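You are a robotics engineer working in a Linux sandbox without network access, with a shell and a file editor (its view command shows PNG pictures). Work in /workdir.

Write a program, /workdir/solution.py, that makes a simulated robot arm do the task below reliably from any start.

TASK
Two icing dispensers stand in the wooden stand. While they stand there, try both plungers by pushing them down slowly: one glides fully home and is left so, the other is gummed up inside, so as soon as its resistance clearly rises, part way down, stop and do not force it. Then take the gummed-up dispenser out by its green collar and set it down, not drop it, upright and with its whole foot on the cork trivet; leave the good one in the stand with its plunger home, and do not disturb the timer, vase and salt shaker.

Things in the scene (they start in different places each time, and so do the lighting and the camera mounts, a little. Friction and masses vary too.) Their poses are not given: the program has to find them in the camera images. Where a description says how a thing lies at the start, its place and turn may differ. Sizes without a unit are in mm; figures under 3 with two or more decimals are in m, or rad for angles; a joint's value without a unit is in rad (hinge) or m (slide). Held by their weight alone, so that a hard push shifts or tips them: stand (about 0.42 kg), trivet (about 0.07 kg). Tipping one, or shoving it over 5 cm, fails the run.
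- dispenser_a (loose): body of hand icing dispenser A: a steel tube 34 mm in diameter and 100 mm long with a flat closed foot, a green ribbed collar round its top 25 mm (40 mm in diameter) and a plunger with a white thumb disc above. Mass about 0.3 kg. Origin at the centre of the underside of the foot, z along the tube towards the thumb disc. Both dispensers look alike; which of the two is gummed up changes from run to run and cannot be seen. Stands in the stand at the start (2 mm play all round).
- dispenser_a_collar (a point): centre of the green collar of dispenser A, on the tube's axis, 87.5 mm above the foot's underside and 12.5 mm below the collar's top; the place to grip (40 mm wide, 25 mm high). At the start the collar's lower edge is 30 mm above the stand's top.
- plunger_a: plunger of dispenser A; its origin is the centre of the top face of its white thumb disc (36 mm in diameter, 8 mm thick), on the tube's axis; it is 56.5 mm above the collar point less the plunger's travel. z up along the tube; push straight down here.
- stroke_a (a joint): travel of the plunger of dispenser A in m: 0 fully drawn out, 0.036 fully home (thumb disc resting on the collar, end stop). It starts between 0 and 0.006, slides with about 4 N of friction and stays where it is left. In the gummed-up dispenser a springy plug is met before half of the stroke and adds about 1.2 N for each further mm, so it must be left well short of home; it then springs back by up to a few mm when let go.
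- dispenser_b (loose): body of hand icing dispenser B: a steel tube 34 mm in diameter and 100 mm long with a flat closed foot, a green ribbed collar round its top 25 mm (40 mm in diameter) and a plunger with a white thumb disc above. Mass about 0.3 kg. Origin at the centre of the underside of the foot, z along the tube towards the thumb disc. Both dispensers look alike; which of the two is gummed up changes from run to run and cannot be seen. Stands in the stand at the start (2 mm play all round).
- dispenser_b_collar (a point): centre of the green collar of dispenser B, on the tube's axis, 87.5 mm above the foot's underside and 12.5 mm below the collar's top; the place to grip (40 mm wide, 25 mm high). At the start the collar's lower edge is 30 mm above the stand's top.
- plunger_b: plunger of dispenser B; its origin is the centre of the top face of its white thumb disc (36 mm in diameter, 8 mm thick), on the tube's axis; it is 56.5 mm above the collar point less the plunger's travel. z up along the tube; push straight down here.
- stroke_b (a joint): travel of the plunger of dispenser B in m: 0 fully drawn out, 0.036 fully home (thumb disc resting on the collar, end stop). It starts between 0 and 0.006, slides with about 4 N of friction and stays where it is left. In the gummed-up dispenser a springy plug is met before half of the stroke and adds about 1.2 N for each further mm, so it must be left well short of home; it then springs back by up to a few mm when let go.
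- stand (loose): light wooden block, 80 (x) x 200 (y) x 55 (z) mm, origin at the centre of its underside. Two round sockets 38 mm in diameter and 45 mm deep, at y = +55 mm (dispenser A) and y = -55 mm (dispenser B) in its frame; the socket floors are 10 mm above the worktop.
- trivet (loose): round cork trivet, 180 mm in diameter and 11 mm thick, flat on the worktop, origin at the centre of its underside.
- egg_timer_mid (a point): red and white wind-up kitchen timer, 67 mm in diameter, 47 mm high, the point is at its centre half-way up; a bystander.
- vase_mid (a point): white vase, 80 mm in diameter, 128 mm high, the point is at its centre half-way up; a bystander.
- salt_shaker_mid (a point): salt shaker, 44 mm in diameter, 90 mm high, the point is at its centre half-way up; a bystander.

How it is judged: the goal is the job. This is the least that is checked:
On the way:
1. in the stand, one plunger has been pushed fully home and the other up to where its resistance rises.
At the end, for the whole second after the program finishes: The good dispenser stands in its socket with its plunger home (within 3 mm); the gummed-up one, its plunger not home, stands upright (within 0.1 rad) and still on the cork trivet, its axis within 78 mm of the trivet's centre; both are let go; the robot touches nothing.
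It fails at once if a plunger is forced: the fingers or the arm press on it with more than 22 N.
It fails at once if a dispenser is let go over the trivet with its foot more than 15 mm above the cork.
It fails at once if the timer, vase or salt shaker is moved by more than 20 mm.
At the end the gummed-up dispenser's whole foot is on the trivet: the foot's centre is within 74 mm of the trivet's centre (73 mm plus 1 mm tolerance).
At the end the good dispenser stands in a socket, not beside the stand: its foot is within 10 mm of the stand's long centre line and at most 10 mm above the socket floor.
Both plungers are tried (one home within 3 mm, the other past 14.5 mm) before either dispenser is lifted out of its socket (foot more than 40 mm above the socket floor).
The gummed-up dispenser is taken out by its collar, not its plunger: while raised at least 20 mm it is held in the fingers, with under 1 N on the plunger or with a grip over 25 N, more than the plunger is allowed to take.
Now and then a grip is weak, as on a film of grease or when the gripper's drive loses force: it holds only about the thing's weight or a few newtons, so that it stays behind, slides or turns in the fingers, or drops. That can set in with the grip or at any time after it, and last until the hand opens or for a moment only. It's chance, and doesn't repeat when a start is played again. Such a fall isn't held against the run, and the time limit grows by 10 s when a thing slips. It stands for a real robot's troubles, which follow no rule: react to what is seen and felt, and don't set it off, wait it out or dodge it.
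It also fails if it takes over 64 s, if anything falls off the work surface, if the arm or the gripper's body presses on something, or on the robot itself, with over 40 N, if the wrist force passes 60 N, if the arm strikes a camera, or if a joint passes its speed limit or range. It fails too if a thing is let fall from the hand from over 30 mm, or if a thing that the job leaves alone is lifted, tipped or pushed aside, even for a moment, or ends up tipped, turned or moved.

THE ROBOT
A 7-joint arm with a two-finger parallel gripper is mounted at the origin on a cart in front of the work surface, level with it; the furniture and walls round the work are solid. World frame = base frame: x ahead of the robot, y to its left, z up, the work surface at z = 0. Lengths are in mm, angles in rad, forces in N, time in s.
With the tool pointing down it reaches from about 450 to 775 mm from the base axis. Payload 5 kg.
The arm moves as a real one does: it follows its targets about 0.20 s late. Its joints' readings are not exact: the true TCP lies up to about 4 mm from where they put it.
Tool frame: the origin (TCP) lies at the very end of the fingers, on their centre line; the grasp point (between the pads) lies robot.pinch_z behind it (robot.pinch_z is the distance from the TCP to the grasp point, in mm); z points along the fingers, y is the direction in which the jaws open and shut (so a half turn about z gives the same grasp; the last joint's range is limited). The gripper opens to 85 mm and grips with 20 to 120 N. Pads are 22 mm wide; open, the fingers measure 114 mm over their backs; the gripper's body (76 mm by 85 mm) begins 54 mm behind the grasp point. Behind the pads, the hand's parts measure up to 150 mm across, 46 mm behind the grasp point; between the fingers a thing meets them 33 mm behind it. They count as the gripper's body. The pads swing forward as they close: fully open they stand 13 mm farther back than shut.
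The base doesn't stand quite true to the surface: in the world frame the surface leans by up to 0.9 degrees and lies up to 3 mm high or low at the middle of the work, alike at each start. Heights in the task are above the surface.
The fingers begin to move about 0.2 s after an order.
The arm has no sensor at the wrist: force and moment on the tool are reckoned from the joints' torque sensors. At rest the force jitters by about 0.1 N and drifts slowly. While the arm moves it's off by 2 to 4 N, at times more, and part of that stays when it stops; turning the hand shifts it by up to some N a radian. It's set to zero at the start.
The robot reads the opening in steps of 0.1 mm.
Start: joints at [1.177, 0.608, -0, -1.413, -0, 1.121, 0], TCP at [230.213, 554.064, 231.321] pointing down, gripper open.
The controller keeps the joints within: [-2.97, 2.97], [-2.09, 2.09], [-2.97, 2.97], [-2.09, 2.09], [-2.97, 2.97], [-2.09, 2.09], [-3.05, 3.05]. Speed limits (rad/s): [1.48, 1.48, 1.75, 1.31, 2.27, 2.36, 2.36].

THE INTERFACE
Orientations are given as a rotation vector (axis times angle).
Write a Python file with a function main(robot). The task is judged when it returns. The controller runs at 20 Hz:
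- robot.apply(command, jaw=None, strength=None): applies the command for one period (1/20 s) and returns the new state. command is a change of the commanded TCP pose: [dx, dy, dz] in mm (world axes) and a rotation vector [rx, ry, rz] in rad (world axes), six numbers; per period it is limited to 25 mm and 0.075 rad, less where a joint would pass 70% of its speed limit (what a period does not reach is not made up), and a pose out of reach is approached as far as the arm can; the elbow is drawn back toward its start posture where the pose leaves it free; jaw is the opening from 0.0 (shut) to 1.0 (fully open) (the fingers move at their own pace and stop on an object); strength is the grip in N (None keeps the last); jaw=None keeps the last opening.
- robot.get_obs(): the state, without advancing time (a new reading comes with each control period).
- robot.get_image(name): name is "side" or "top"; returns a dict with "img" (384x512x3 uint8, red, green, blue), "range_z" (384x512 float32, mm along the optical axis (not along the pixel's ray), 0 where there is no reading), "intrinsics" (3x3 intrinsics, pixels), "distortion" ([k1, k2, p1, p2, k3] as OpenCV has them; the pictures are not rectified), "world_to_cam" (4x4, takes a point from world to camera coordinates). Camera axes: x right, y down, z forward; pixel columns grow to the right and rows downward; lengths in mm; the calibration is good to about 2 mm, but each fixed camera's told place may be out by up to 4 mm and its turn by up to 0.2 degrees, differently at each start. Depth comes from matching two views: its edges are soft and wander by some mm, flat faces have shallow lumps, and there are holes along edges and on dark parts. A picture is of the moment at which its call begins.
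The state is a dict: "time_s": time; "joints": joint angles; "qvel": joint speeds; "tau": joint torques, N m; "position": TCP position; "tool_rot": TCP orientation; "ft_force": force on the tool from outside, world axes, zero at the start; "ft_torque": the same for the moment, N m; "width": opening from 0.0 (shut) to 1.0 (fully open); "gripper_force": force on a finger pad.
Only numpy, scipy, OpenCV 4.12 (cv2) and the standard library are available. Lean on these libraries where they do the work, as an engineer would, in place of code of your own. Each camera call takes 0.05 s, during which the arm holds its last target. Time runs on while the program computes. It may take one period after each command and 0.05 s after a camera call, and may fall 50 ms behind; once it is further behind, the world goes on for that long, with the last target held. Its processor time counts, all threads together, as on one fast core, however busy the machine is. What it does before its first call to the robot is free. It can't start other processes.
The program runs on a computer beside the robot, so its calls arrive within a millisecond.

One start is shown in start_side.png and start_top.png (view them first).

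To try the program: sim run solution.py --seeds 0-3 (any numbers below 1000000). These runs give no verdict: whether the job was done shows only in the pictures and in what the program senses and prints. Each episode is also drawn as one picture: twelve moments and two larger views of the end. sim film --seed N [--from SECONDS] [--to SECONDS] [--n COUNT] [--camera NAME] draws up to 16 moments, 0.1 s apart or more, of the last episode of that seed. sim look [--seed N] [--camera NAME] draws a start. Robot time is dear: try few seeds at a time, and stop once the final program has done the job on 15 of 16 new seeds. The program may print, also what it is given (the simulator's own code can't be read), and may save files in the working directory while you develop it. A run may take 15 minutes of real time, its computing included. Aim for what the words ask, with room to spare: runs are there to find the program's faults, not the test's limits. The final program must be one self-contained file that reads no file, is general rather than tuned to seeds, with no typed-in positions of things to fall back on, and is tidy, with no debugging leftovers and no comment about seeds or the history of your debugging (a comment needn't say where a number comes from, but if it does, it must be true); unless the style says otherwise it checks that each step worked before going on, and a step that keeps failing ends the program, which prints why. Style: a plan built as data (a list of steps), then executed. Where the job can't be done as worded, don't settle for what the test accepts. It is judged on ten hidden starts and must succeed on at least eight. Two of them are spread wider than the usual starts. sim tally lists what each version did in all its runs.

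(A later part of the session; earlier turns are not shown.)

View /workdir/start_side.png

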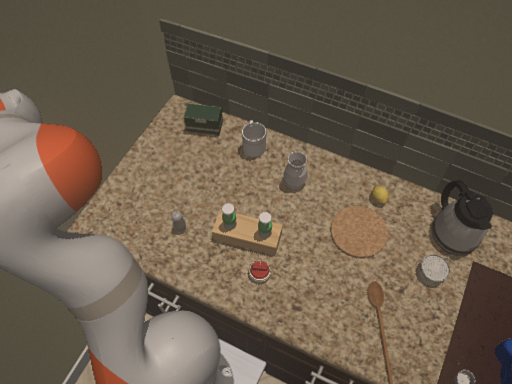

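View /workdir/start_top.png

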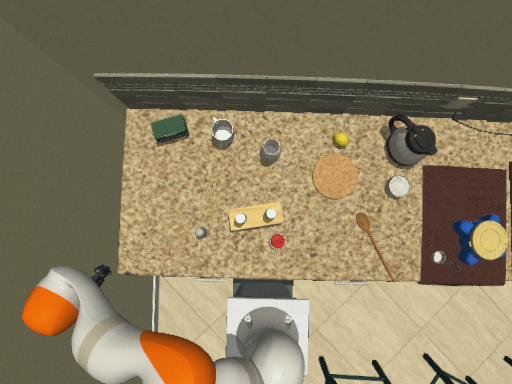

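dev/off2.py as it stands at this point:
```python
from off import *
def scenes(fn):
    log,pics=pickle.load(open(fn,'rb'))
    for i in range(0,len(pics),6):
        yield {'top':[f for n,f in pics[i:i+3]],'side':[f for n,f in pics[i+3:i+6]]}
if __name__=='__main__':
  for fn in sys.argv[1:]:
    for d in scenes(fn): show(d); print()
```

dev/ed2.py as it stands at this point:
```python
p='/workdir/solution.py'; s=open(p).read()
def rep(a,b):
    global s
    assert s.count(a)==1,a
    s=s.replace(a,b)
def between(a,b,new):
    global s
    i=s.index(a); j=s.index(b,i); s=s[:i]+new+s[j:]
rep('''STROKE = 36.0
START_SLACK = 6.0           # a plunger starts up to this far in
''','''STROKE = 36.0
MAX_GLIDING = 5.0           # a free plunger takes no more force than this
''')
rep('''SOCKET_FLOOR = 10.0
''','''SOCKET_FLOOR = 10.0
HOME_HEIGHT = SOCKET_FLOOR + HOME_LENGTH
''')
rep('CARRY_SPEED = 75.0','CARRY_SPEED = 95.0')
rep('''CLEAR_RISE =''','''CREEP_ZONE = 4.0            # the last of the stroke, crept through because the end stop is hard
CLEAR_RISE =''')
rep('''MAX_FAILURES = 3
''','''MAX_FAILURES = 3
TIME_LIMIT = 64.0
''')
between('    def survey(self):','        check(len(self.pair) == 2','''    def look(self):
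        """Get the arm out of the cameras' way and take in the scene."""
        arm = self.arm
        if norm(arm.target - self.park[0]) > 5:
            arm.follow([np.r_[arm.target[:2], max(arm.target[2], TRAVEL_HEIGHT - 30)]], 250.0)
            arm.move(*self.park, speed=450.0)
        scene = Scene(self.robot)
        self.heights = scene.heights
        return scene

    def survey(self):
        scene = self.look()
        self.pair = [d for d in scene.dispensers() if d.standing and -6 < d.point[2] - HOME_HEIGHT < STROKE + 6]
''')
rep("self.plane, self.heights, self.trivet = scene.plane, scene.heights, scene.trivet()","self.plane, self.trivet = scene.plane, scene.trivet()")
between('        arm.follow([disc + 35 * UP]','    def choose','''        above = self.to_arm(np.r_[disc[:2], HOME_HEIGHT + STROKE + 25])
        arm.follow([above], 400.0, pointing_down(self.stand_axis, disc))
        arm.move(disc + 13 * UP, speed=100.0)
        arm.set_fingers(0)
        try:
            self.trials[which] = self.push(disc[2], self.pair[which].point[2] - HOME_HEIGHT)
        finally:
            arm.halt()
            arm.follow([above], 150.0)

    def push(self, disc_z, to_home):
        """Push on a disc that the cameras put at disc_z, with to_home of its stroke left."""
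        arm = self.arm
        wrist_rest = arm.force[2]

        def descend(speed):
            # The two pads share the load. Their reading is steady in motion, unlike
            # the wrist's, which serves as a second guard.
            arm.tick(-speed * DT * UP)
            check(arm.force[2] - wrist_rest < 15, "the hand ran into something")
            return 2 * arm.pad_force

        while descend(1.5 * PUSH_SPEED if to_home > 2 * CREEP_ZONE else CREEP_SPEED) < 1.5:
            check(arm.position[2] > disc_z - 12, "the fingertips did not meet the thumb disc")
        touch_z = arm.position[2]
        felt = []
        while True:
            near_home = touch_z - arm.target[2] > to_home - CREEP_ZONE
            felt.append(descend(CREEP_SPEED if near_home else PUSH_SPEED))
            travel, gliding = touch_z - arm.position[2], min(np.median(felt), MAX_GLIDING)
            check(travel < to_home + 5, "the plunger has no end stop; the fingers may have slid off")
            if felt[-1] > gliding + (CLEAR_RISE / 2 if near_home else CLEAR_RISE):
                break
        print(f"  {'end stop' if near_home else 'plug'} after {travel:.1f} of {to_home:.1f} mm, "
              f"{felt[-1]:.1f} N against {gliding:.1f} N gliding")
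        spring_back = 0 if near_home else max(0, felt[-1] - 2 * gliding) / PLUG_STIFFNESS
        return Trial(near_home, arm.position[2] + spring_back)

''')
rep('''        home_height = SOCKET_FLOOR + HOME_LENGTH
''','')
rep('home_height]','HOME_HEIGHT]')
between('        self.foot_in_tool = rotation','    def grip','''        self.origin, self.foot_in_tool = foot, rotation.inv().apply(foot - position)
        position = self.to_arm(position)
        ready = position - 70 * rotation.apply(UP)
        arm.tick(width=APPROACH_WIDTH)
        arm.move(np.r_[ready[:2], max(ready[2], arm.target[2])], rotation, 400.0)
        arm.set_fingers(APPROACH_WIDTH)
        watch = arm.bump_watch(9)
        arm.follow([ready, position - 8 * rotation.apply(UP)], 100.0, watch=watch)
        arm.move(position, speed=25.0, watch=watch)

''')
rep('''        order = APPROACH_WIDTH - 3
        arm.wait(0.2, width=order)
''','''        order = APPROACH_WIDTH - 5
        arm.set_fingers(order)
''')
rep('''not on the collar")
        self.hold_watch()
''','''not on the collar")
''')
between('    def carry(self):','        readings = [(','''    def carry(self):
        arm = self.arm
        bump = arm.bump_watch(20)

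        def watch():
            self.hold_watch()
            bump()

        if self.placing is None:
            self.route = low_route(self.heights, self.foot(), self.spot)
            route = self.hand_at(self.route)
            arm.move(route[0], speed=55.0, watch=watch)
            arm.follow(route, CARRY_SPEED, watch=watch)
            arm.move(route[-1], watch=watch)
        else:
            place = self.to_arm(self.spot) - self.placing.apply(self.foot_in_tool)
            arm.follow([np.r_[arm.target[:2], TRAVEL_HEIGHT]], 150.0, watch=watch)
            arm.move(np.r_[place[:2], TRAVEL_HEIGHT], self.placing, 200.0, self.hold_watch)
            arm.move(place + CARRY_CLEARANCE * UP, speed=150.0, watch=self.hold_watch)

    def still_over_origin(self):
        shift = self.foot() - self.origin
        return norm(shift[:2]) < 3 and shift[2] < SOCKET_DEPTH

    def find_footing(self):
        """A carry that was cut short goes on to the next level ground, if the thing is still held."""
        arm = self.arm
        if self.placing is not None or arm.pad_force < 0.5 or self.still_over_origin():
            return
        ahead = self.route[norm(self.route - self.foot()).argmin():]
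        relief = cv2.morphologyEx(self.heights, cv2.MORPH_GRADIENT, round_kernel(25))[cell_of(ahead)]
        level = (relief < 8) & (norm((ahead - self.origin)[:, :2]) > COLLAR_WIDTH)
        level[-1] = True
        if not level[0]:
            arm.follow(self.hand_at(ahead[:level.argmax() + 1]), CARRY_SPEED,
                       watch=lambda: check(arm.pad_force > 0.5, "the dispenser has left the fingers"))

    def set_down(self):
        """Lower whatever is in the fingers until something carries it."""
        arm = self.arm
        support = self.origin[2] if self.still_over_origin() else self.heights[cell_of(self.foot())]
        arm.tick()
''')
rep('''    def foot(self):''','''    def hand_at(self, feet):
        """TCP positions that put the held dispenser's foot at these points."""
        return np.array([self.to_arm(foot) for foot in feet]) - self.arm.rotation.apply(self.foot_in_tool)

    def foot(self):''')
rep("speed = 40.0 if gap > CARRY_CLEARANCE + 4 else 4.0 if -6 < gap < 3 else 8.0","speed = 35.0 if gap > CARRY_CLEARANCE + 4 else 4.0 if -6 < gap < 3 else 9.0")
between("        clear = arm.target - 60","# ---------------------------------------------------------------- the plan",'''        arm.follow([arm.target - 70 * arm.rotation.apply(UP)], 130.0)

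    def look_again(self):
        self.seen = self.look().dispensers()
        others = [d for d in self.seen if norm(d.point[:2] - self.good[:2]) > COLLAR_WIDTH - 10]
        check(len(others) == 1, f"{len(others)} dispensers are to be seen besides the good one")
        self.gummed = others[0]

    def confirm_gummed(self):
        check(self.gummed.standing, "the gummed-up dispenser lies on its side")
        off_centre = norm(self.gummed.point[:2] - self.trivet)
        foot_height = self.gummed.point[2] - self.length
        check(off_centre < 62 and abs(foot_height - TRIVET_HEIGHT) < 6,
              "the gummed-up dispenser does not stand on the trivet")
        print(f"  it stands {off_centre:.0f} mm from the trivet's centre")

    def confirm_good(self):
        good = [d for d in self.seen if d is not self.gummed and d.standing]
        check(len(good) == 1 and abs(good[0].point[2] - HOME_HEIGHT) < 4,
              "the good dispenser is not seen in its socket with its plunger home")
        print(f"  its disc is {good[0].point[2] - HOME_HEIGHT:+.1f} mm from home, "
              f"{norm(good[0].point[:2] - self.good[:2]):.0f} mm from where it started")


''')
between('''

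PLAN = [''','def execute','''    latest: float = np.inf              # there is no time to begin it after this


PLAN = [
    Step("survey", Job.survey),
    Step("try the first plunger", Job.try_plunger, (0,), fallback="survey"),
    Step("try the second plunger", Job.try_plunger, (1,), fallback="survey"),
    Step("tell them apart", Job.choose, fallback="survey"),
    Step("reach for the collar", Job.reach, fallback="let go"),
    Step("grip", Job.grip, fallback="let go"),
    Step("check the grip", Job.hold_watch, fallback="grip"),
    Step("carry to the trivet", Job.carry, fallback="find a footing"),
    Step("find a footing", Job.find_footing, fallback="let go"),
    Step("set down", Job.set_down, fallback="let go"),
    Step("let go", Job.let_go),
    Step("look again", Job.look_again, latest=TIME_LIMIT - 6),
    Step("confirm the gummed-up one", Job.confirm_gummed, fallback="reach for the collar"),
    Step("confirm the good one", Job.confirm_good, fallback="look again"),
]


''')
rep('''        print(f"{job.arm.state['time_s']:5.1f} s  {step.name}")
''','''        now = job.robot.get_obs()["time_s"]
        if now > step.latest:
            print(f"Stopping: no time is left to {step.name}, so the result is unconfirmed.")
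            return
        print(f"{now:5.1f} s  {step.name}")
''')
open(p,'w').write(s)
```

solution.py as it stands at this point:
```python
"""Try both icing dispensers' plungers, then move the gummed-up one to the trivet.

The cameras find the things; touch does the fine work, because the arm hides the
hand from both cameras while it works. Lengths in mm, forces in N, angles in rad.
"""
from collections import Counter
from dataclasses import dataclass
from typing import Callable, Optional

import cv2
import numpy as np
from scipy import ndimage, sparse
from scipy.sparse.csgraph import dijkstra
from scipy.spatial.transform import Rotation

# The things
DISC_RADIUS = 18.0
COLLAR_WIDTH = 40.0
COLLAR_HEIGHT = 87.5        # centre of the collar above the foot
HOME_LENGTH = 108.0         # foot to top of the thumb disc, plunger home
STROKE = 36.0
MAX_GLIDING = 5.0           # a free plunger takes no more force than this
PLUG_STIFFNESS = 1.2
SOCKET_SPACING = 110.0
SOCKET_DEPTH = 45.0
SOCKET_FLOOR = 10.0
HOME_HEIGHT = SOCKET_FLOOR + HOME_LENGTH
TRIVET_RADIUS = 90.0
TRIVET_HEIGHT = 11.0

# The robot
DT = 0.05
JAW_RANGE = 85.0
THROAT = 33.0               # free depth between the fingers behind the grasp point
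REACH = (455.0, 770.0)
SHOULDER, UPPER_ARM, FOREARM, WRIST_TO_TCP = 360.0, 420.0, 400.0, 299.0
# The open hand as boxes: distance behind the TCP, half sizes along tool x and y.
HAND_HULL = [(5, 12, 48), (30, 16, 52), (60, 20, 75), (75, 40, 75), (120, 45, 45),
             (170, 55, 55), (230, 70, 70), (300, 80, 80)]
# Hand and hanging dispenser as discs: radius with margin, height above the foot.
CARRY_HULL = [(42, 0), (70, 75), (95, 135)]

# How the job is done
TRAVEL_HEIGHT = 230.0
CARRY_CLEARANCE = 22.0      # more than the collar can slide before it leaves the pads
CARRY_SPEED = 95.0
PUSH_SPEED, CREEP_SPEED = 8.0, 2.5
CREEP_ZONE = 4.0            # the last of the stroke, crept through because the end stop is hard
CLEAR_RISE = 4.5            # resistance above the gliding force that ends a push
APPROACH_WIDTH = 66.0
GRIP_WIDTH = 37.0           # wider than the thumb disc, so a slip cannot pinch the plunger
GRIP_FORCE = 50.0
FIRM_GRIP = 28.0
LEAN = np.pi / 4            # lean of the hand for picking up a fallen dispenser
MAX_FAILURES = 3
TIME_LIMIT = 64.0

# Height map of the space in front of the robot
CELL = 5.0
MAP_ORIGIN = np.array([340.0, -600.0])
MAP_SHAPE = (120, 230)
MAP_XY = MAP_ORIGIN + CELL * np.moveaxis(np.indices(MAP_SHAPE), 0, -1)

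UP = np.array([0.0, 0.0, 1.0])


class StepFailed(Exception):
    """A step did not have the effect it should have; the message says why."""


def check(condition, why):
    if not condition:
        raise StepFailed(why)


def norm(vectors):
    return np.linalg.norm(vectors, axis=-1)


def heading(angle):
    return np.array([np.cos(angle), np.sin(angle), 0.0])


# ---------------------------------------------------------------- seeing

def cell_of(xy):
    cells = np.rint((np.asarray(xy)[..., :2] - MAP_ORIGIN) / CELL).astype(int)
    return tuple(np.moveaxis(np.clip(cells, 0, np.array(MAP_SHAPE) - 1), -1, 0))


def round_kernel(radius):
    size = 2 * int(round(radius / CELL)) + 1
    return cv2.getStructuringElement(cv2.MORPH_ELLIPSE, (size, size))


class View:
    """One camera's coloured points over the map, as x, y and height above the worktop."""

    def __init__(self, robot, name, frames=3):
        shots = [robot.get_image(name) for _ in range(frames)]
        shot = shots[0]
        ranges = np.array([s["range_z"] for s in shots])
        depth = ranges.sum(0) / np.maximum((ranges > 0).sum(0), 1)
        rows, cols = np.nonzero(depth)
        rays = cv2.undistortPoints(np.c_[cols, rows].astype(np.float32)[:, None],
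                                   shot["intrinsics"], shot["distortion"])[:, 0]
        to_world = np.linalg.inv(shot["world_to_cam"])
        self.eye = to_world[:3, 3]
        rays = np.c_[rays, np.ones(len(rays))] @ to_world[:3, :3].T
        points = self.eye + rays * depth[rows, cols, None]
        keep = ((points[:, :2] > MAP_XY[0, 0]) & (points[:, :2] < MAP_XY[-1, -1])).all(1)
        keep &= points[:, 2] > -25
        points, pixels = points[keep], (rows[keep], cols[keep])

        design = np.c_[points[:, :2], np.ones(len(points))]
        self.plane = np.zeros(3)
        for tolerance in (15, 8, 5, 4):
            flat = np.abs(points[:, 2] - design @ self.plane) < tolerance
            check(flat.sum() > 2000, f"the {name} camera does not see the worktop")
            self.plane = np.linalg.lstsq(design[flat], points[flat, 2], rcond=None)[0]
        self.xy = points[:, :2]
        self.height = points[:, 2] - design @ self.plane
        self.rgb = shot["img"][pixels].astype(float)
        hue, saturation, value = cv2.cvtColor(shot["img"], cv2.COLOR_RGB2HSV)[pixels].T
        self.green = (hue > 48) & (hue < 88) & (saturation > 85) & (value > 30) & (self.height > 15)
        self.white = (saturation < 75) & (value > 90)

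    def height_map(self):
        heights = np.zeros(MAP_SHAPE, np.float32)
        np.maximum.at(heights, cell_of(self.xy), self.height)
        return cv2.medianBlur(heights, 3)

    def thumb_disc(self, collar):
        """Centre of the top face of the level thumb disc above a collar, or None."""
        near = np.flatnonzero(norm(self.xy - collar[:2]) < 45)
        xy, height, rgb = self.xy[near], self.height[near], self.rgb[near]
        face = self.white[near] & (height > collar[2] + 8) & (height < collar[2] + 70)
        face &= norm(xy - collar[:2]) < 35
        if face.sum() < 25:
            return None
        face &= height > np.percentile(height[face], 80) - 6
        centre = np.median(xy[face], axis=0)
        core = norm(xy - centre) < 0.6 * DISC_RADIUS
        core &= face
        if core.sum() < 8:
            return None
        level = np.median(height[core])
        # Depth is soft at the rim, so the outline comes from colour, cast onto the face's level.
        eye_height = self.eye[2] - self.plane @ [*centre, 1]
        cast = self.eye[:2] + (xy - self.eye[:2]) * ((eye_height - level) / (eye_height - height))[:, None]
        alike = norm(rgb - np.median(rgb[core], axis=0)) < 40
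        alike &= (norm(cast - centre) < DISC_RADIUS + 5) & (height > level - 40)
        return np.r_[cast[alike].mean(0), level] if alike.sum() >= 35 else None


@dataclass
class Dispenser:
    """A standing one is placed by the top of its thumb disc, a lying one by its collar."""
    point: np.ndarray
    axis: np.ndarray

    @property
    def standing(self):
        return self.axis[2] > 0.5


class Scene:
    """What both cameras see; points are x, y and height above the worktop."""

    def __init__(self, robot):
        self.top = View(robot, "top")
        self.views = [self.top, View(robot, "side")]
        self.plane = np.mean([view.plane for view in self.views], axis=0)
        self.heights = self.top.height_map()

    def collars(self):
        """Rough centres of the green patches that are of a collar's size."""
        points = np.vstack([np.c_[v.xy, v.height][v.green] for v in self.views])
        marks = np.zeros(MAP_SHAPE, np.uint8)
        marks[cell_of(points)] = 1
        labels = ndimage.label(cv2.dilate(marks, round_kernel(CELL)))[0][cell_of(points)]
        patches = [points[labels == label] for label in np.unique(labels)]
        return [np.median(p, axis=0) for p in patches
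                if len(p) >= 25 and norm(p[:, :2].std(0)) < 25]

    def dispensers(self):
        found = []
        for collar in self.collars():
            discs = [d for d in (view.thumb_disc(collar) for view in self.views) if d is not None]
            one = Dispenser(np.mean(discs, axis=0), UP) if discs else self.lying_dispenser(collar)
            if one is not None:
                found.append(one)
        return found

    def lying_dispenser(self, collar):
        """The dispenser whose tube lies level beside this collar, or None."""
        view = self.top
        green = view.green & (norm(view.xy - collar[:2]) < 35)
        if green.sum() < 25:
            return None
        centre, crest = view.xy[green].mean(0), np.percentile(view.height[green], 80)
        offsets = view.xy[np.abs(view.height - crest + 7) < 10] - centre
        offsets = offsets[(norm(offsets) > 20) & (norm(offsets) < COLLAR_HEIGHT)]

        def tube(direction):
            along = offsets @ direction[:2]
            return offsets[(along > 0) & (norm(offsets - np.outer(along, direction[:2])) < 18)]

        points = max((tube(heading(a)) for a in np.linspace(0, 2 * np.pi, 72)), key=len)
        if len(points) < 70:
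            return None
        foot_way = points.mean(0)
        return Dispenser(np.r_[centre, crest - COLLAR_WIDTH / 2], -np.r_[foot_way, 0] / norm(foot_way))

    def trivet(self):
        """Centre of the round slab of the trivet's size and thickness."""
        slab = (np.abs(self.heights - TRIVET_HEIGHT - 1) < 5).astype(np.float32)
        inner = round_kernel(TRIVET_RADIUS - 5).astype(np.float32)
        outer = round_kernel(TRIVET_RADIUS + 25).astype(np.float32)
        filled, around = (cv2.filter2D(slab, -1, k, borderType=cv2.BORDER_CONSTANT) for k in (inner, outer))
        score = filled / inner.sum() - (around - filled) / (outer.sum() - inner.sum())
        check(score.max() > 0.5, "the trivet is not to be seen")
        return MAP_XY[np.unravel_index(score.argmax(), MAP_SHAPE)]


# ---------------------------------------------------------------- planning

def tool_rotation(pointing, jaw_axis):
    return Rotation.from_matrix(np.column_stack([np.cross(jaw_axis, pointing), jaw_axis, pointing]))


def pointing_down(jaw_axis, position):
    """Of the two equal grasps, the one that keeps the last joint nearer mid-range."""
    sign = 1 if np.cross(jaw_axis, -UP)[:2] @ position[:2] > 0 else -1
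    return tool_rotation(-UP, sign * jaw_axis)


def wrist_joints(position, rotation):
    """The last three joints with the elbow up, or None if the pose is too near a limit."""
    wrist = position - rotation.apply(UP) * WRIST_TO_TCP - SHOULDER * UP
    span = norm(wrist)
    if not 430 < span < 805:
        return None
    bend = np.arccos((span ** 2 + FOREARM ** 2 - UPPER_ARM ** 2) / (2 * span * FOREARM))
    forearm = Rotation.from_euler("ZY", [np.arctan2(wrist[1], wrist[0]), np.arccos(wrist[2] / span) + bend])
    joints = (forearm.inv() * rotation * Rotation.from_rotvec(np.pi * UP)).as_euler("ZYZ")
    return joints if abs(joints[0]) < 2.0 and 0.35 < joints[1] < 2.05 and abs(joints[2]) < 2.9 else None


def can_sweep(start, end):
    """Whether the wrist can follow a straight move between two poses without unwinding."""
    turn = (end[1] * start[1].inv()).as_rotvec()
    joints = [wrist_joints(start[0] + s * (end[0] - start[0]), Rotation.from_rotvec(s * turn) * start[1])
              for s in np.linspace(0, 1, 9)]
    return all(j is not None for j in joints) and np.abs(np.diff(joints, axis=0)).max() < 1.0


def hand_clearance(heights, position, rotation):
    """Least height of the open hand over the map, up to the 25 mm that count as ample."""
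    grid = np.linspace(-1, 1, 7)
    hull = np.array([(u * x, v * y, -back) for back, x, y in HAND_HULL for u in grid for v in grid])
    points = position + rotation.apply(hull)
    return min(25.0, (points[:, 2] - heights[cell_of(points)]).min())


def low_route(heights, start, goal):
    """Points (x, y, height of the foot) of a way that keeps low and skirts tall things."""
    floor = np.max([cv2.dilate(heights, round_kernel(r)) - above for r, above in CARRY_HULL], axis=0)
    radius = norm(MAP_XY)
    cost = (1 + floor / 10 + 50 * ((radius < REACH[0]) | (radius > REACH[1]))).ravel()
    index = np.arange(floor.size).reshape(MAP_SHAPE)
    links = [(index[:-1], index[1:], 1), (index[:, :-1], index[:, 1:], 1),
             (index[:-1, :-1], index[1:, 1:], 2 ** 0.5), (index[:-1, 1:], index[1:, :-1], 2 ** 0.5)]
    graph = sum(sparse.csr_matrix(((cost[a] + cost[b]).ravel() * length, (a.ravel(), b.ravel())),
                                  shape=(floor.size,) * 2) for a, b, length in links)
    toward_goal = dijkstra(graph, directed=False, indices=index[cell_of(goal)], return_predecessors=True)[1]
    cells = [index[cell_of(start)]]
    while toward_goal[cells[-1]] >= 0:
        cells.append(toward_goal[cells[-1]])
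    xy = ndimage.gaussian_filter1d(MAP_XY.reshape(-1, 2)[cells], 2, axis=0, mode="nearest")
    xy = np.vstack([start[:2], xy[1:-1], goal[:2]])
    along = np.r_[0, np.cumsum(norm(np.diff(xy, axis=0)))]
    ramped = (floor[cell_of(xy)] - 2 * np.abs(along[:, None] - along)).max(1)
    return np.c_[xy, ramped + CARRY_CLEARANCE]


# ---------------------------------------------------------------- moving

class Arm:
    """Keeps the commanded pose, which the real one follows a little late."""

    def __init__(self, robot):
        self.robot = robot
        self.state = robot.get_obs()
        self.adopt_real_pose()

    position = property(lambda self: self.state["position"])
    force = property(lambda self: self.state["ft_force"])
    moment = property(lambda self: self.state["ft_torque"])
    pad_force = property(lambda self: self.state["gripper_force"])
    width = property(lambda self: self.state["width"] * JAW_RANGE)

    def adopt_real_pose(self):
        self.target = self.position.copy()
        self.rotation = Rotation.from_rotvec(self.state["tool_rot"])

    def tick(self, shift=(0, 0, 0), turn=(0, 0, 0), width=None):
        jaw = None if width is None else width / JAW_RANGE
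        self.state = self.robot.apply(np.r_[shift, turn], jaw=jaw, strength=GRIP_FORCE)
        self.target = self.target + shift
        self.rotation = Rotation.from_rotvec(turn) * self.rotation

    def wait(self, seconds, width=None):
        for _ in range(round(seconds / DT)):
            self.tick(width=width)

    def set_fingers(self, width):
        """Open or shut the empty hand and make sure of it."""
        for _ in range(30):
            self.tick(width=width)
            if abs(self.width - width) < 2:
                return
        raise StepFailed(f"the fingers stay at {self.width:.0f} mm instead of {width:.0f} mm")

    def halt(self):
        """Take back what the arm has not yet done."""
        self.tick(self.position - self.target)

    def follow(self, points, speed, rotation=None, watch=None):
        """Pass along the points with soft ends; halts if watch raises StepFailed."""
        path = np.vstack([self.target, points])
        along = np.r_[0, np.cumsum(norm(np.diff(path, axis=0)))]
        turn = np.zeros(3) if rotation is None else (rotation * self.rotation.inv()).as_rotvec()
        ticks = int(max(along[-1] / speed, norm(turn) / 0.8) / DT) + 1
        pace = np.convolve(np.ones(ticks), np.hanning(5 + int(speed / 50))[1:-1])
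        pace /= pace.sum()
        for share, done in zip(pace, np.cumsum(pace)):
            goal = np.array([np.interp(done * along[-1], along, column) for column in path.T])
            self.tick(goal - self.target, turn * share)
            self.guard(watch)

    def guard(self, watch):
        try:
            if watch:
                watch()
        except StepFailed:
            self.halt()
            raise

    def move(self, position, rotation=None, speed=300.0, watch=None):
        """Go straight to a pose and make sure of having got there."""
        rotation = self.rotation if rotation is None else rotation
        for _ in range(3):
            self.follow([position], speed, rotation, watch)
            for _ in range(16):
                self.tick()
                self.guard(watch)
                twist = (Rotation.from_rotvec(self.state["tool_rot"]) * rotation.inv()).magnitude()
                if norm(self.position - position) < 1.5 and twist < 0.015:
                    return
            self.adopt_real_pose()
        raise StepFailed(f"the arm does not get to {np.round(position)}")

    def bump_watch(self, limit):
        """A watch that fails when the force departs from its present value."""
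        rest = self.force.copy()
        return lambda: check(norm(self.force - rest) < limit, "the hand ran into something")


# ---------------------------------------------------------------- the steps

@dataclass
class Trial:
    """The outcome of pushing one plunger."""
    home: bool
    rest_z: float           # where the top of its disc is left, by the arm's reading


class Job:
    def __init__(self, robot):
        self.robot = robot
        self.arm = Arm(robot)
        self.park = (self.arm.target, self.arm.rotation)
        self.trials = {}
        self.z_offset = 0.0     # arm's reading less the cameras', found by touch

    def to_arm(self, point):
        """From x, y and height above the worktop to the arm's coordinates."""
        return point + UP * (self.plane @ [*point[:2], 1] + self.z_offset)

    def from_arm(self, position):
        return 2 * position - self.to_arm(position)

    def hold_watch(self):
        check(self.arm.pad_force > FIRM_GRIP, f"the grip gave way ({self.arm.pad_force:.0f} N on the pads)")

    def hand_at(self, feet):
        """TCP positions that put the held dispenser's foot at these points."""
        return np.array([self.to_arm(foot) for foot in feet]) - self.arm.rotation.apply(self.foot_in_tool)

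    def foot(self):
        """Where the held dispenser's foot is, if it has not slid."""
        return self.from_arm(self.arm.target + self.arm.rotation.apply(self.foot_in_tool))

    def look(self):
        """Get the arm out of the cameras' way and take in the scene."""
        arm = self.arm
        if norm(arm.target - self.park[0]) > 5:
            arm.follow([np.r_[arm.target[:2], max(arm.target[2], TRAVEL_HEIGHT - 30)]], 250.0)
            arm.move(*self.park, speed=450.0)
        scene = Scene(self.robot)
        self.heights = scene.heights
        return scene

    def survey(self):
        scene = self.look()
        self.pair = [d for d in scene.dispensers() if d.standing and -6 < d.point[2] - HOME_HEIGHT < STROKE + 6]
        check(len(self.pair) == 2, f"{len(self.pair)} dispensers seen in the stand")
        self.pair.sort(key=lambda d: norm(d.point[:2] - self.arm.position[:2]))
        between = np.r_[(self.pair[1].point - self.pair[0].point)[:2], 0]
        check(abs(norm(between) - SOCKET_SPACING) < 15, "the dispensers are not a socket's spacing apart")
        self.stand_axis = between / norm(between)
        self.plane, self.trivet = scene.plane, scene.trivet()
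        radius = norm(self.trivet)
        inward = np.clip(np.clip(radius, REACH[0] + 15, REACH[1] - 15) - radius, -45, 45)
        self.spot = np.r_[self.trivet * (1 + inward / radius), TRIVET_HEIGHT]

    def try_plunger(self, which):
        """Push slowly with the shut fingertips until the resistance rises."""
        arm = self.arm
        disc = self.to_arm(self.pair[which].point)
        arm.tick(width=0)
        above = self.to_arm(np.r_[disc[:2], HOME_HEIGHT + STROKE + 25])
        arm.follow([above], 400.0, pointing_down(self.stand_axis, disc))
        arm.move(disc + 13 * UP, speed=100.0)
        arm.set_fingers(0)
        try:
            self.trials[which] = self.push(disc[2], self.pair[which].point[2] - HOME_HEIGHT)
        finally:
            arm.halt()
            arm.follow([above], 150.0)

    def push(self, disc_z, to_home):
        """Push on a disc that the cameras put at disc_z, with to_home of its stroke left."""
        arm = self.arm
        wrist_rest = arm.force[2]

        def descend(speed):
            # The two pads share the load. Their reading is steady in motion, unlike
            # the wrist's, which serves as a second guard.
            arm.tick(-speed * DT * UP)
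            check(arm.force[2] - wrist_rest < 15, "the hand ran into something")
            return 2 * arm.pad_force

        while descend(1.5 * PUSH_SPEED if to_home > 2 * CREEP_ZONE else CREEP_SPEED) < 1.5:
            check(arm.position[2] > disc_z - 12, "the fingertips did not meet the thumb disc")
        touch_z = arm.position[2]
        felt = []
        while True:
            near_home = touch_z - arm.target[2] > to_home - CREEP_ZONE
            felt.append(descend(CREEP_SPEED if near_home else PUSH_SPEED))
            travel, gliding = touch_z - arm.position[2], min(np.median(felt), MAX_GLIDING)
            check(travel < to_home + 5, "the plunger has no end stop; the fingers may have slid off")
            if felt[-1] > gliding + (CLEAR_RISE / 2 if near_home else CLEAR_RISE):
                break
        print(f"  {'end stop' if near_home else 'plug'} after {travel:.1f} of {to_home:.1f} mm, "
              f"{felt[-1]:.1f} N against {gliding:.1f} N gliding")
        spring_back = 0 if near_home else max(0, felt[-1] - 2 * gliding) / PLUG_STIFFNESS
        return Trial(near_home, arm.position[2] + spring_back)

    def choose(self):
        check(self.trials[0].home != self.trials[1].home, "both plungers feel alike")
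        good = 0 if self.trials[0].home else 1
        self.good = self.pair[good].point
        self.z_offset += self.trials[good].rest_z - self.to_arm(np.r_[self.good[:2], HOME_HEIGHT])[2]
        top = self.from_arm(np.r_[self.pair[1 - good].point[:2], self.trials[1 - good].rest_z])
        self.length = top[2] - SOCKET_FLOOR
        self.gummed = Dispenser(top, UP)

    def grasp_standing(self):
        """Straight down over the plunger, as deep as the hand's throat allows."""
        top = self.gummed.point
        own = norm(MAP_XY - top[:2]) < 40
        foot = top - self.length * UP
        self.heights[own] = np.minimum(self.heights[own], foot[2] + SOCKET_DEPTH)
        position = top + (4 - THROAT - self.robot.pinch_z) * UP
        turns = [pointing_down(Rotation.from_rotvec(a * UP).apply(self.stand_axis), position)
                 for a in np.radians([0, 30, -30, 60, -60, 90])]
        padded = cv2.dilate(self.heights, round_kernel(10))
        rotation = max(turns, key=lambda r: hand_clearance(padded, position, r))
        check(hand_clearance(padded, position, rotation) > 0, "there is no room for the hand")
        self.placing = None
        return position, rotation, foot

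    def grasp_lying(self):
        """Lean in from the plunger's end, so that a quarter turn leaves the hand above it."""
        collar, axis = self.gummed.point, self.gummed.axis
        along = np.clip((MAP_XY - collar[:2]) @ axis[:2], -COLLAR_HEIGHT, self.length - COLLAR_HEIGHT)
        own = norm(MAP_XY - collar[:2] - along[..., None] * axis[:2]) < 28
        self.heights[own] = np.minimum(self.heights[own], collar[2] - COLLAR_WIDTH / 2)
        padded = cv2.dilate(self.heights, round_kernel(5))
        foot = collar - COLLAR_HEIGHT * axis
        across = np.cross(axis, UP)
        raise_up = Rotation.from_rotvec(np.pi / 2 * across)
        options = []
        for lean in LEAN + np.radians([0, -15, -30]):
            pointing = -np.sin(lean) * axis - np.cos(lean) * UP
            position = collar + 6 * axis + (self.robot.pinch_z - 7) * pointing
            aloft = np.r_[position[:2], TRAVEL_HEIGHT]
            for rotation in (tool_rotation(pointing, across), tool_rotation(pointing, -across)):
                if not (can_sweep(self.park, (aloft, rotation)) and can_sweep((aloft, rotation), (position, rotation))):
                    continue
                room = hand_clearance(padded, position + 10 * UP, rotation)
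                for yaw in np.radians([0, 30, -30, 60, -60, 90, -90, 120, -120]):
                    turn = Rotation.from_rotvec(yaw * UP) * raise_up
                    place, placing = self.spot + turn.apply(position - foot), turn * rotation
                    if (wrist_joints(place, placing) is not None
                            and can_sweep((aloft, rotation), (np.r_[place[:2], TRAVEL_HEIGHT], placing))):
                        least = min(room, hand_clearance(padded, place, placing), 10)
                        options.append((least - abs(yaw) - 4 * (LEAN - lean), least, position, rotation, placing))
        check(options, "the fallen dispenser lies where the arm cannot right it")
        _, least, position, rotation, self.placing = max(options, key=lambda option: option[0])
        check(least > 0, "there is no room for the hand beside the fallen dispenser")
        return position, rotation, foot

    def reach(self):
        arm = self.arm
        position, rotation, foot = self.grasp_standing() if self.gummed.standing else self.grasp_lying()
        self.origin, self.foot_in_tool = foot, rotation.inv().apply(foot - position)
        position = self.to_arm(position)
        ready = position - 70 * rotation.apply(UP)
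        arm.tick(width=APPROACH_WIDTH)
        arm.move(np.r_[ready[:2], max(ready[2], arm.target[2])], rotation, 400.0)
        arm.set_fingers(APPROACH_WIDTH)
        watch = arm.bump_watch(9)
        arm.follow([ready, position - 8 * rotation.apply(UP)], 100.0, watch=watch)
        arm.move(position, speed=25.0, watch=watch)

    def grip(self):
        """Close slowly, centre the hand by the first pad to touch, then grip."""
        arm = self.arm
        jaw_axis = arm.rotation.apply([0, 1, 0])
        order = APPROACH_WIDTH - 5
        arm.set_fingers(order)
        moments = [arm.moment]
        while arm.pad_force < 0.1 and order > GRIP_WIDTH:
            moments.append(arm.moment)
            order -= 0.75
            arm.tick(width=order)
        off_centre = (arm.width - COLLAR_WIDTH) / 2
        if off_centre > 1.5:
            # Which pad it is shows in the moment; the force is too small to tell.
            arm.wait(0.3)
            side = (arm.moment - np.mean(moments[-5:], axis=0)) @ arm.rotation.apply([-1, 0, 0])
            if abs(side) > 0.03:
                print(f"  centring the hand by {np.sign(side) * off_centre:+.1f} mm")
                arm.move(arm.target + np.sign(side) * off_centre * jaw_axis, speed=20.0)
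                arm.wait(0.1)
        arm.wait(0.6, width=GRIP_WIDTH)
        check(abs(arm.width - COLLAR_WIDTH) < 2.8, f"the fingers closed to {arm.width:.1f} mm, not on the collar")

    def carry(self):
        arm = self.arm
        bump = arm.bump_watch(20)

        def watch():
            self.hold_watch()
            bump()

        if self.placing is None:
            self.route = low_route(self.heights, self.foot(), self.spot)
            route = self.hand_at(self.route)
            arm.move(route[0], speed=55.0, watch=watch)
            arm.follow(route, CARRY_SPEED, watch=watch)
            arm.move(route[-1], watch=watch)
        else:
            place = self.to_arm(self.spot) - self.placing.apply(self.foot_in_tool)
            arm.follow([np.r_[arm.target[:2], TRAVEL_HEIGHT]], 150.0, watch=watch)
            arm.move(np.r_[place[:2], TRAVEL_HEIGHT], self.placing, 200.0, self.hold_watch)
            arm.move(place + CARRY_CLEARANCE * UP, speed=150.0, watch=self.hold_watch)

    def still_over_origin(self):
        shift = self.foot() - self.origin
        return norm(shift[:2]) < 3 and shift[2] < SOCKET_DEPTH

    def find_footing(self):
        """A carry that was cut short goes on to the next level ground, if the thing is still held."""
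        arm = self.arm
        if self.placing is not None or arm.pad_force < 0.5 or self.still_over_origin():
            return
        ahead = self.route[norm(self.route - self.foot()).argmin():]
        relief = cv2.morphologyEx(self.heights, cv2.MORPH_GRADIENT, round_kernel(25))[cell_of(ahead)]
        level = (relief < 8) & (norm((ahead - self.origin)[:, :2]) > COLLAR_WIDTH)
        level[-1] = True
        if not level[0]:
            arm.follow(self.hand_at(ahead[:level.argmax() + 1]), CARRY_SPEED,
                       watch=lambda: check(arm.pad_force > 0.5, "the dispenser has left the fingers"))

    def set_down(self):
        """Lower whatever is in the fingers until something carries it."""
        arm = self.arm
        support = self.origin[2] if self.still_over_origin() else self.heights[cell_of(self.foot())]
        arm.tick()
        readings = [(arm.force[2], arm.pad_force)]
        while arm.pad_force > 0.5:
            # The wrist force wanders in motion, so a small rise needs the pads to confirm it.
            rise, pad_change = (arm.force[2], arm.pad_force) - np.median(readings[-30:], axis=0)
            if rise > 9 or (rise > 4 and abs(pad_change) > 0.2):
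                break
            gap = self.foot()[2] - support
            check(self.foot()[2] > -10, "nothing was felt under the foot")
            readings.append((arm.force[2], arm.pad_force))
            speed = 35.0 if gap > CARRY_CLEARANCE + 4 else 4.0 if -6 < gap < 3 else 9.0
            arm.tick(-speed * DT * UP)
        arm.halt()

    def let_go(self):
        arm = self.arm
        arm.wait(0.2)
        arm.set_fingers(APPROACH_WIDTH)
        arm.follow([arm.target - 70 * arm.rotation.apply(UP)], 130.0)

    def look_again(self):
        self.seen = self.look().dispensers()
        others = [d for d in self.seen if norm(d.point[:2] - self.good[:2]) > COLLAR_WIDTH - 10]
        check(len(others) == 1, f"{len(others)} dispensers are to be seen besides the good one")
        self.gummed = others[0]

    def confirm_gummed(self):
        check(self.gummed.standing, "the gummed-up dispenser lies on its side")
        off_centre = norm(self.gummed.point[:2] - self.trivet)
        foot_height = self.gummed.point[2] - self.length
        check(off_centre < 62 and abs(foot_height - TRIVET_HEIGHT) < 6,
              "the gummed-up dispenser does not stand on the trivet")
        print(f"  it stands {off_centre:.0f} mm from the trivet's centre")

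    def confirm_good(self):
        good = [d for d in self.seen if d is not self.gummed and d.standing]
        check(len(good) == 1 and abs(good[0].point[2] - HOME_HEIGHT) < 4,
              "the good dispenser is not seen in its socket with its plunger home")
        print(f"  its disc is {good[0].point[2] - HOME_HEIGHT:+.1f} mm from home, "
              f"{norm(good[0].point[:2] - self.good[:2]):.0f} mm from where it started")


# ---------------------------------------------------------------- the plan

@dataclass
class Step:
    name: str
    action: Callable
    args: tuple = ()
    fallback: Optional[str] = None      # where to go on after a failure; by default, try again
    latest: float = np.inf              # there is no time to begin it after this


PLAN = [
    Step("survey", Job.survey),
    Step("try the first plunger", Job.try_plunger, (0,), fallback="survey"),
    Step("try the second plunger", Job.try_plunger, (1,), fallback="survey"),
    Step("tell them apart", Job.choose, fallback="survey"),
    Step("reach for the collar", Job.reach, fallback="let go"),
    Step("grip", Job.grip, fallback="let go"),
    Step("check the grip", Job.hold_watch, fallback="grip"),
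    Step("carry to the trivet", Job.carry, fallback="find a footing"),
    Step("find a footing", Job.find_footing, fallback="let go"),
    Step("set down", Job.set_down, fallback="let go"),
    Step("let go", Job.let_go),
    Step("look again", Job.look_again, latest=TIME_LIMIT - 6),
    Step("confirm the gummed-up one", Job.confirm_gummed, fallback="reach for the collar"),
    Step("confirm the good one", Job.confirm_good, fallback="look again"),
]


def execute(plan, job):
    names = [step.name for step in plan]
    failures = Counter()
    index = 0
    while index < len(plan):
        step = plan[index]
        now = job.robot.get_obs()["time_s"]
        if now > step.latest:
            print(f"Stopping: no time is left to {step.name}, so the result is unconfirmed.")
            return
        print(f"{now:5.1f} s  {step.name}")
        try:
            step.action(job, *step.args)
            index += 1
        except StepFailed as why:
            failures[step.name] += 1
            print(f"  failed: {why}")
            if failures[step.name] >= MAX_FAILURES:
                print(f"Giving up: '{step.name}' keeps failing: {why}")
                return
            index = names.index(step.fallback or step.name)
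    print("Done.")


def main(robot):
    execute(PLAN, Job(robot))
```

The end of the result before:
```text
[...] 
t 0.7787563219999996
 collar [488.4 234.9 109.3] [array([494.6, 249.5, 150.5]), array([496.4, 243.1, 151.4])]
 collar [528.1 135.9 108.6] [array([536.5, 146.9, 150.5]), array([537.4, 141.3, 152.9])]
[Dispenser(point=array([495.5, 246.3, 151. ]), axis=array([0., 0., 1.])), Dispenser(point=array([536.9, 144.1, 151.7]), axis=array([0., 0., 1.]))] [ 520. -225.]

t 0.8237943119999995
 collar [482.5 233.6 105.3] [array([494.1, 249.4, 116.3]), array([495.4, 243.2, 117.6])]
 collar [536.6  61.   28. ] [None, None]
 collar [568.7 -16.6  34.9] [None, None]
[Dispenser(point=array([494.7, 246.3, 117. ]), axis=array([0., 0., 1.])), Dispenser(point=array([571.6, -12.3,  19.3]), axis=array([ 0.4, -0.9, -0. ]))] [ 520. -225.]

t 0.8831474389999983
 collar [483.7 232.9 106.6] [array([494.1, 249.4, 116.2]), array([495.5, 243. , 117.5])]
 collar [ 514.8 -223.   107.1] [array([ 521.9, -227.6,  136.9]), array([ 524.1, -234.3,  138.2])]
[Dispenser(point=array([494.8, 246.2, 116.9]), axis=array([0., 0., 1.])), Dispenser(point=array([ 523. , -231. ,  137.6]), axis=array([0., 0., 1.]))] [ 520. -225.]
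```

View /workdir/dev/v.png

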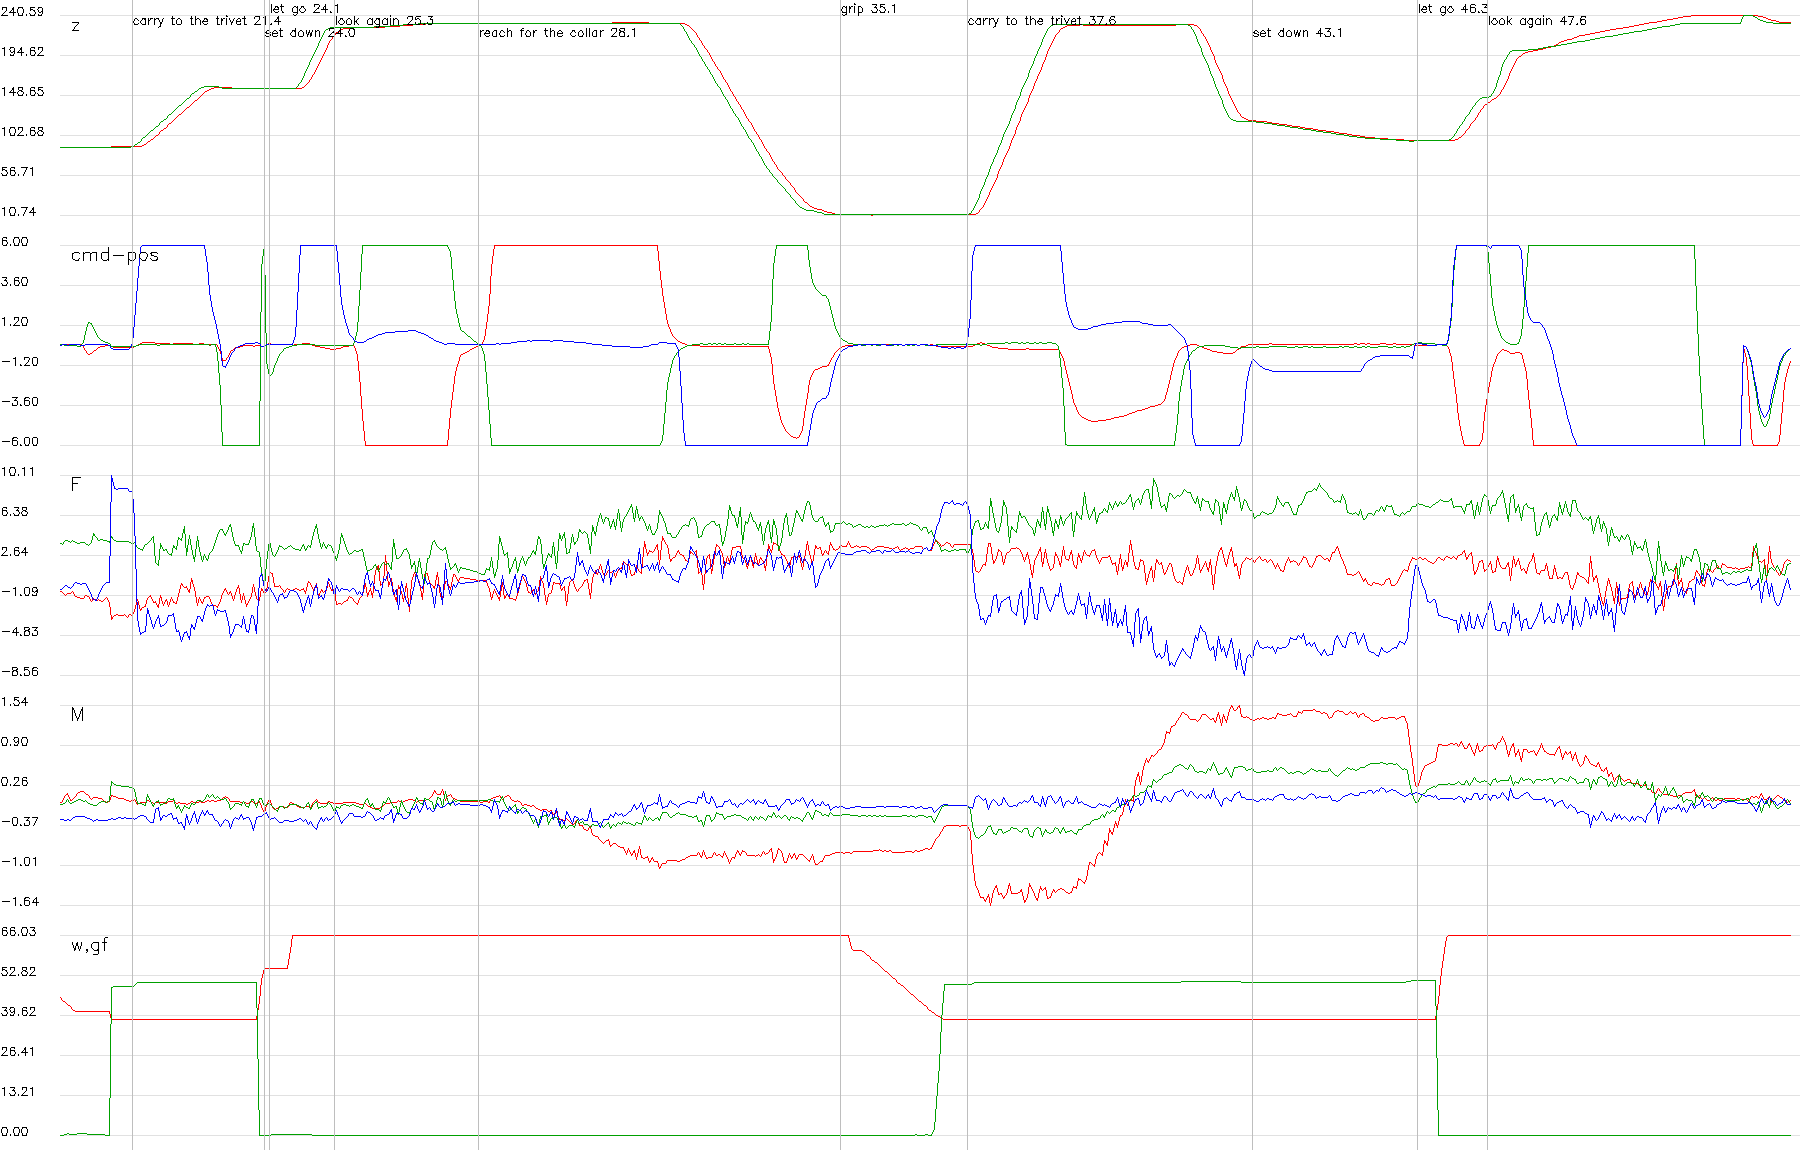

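```bash
cd /workdir; cat > dev/ed3.py <<'E'
exec(open('/workdir/dev/ed2.py').read().split("rep('''STROKE")[0])
rep('CREEP_ZONE = 4.0 ','CREEP_ZONE = 5.0 ')
rep('''green patches that are of a collar's size."""''','''green patches that are of a collar's size, largest first."""''')
rep('''        patches = [points[labels == label] for label in np.unique(labels)]
''','''        patches = sorted((points[labels == label] for label in np.unique(labels)), key=len, reverse=True)
''')
rep("face = self.white[near] & (height > collar[2] + 8) & (height < collar[2] + 70)","face = self.white[near] & (height > max(collar[2] + 8, HOME_LENGTH - 10)) & (height < collar[2] + 70)")
rep('''        for collar in self.collars():
''','''        for collar in self.collars():
            if any(norm(d.point - COLLAR_HEIGHT * d.axis - collar) < 40 for d in found if not d.standing):
                continue    # the foot is green too
''')
rep('''LEAN = np.pi / 4            # lean of the hand for picking up a fallen dispenser
''','''LEANS = np.radians([45, 30, 15, 0])     # of the hand, for picking up a fallen dispenser
''')
rep("for lean in LEAN + np.radians([0, -15, -30]):","for lean in LEANS:")
rep("np.radians([0, 30, -30, 60, -60, 90, -90, 120, -120])","np.radians(np.arange(-180, 180, 30))")
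rep("least - abs(yaw) - 4 * (LEAN - lean)","least - abs(yaw) + 4 * lean")
open(p,'w').write(s)
E
python3 dev/ed3.py; cd dev; python3 - <<'E'
import pickle,numpy as np
np.set_printoptions(precision=2,suppress=True,linewidth=150)
log=pickle.load(open('log_17466_1377.pkl','rb'))[0]
for l in [l for l in log if 25<l['time_s']<29.7][::4]: print(round(l['time_s'],2),l['cmd'],l['position'],l['joints'],np.abs(l['qvel']).max())
E
cat > cov.py <<'E'
from off2 import *
sc_=list(scenes('log_17466_1377.pkl'))
for d in sc_[1:]: print(len(S.Scene(Fake(d)).dispensers()))
class F(Fake):
    def get_obs(s): return dict(position=np.array([230.2,554.06,231.3]),tool_rot=np.array([2.613,1.7439,0]))
j=S.Job(F(sc_[0])); j.survey(); j.length=127; H0=j.heights.copy()
sc=S.Scene(Fake(sc_[1])); j.heights=sc.heights; j.gummed=[d for d in sc.dispensers() if not d.standing][0]
t=time.process_time(); p,r,f=j.grasp_lying(); print(time.process_time()-t,p,r.apply(S.UP),j.placing.apply(S.UP))
for xy in [(450,200),(480,0),(550,100),(650,-50),(720,100)]:
    out=[]
    for a in range(0,360,30):
        j.heights=H0.copy(); j.heights[S.norm(S.MAP_XY-[628,90])<130]=0
        j.gummed=S.Dispenser(np.r_[xy,20.],S.heading(np.radians(a)))
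        try: p,r,f=j.grasp_lying(); out.append(int(round(np.degrees(np.arccos(min(1,-r.apply(S.UP)[2]))))))
        except S.StepFailed as e: out.append('arm' if 'arm' in str(e) else 'room')
    print(xy,out)
E
OPENBLAS_NUM_THREADS=1 python3 cov.py
```

```text
25.04 [588.   145.06 225.4 ] [582.86 145.08 216.  ] [ 0.24  0.63  0.   -1.43 -0.    1.09  0.55] 0.14830326506886288
25.24 [588.   145.06 225.4 ] [582.71 145.05 223.64] [ 0.24  0.62  0.   -1.42 -0.    1.11  0.55] 0.03235031657727203
25.44 [587.92 145.15 225.4 ] [582.64 145.02 225.  ] [ 0.24  0.62  0.   -1.42 -0.    1.11  0.55] 0.005736370585551072
25.64 [581.2  152.84 225.52] [581.8  145.95 225.22] [ 0.24  0.61  0.   -1.42 -0.    1.11  0.55] 0.03763600535806565
25.84 [554.57 183.27 225.95] [572.21 157.05 225.4 ] [ 0.26  0.6   0.01 -1.44 -0.01  1.1   0.54] 0.20523320562343045
26.04 [517.39 225.78 226.57] [546.35 187.41 225.87] [ 0.3   0.57  0.04 -1.5  -0.03  1.08  0.51] 0.31117049716152156
26.24 [479.72 268.83 227.19] [511.34 228.07 226.46] [ 0.36  0.53  0.08 -1.56 -0.05  1.06  0.47] 0.3224804253854232
26.44 [442.06 311.88 227.81] [474.16 270.78 227.09] [ 0.43  0.5   0.12 -1.6  -0.07  1.04  0.43] 0.35412585982573935
26.64 [404.4  354.94 228.43] [436.62 313.72 227.67] [ 0.5   0.49  0.16 -1.63 -0.09  1.03  0.39] 0.3796319419269112
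26.84 [366.74 397.99 229.05] [399.01 356.67 228.26] [ 0.58  0.48  0.2  -1.64 -0.11  1.03  0.36] 0.4020411951665481
27.04 [329.08 441.04 229.68] [361.45 399.66 228.9 ] [ 0.66  0.49  0.23 -1.62 -0.13  1.04  0.32] 0.4196415488137981
27.24 [291.41 484.09 230.3 ] [323.84 442.66 229.54] [ 0.75  0.51  0.26 -1.59 -0.15  1.06  0.28] 0.4308891991032689
27.44 [255.26 525.42 230.89] [286.3  485.61 230.2 ] [ 0.84  0.55  0.29 -1.54 -0.17  1.08  0.24] 0.433159922206631
27.64 [233.74 550.02 231.25] [252.04 524.33 230.78] [ 0.92  0.59  0.3  -1.48 -0.19  1.11  0.19] 0.34977772760470077
27.84 [230.21 554.05 231.31] [231.84 546.48 231.05] [ 0.97  0.61  0.3  -1.44 -0.19  1.12  0.15] 0.17923028274567074
28.04 [230.21 554.05 231.31] [226.05 552.71 231.11] [ 0.99  0.62  0.29 -1.42 -0.18  1.13  0.14] 0.09527530580079177
28.24 [230.21 554.05 231.31] [225.02 553.82 231.13] [ 1.01  0.62  0.27 -1.42 -0.17  1.13  0.13] 0.09668610105615323
28.44 [230.21 554.05 231.31] [224.84 553.99 231.13] [ 1.02  0.62  0.25 -1.42 -0.16  1.13  0.12] 0.09119057650875265
28.64 [230.21 554.05 231.31] [224.83 554.02 231.15] [ 1.03  0.61  0.23 -1.42 -0.15  1.12  0.11] 0.08485032826003923
28.84 [225.98 554.03 231.18] [224.94 554.02 231.14] [ 1.04  0.61  0.21 -1.42 -0.14  1.12  0.1 ] 0.08009665446497861
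29.04 [229.06 554.05 231.27] [226.43 554.04 231.21] [ 1.05  0.61  0.2  -1.42 -0.13  1.12  0.09] 0.07586984295111829
29.24 [230.21 554.05 231.31] [228.89 554.05 231.27] [ 1.06  0.61  0.18 -1.42 -0.12  1.12  0.08] 0.07059261594240476
2
2
2
2
0.05067928899999963 [483.2 179.7   7.6] [ 0.  0. -1.] [ 0.4  0.9 -0. ]
(450, 200) [45, 45, 45, 45, 30, 15, 0, 0, 0, 45, 45, 45]
(480, 0) [45, 45, 'room', 'room', 'room', 'room', 0, 0, 'room', 'room', 'room', 45]
(550, 100) [30, 30, 45, 45, 45, 30, 0, 0, 30, 45, 45, 45]
(650, -50) [0, 'room', 'room', 'room', 'room', 15, 15, 30, 'room', 'room', 'room', 'room']
(720, 100) [0, 0, 15, 15, 0, 45, 15, 15, 30, 30, 15, 0]
```

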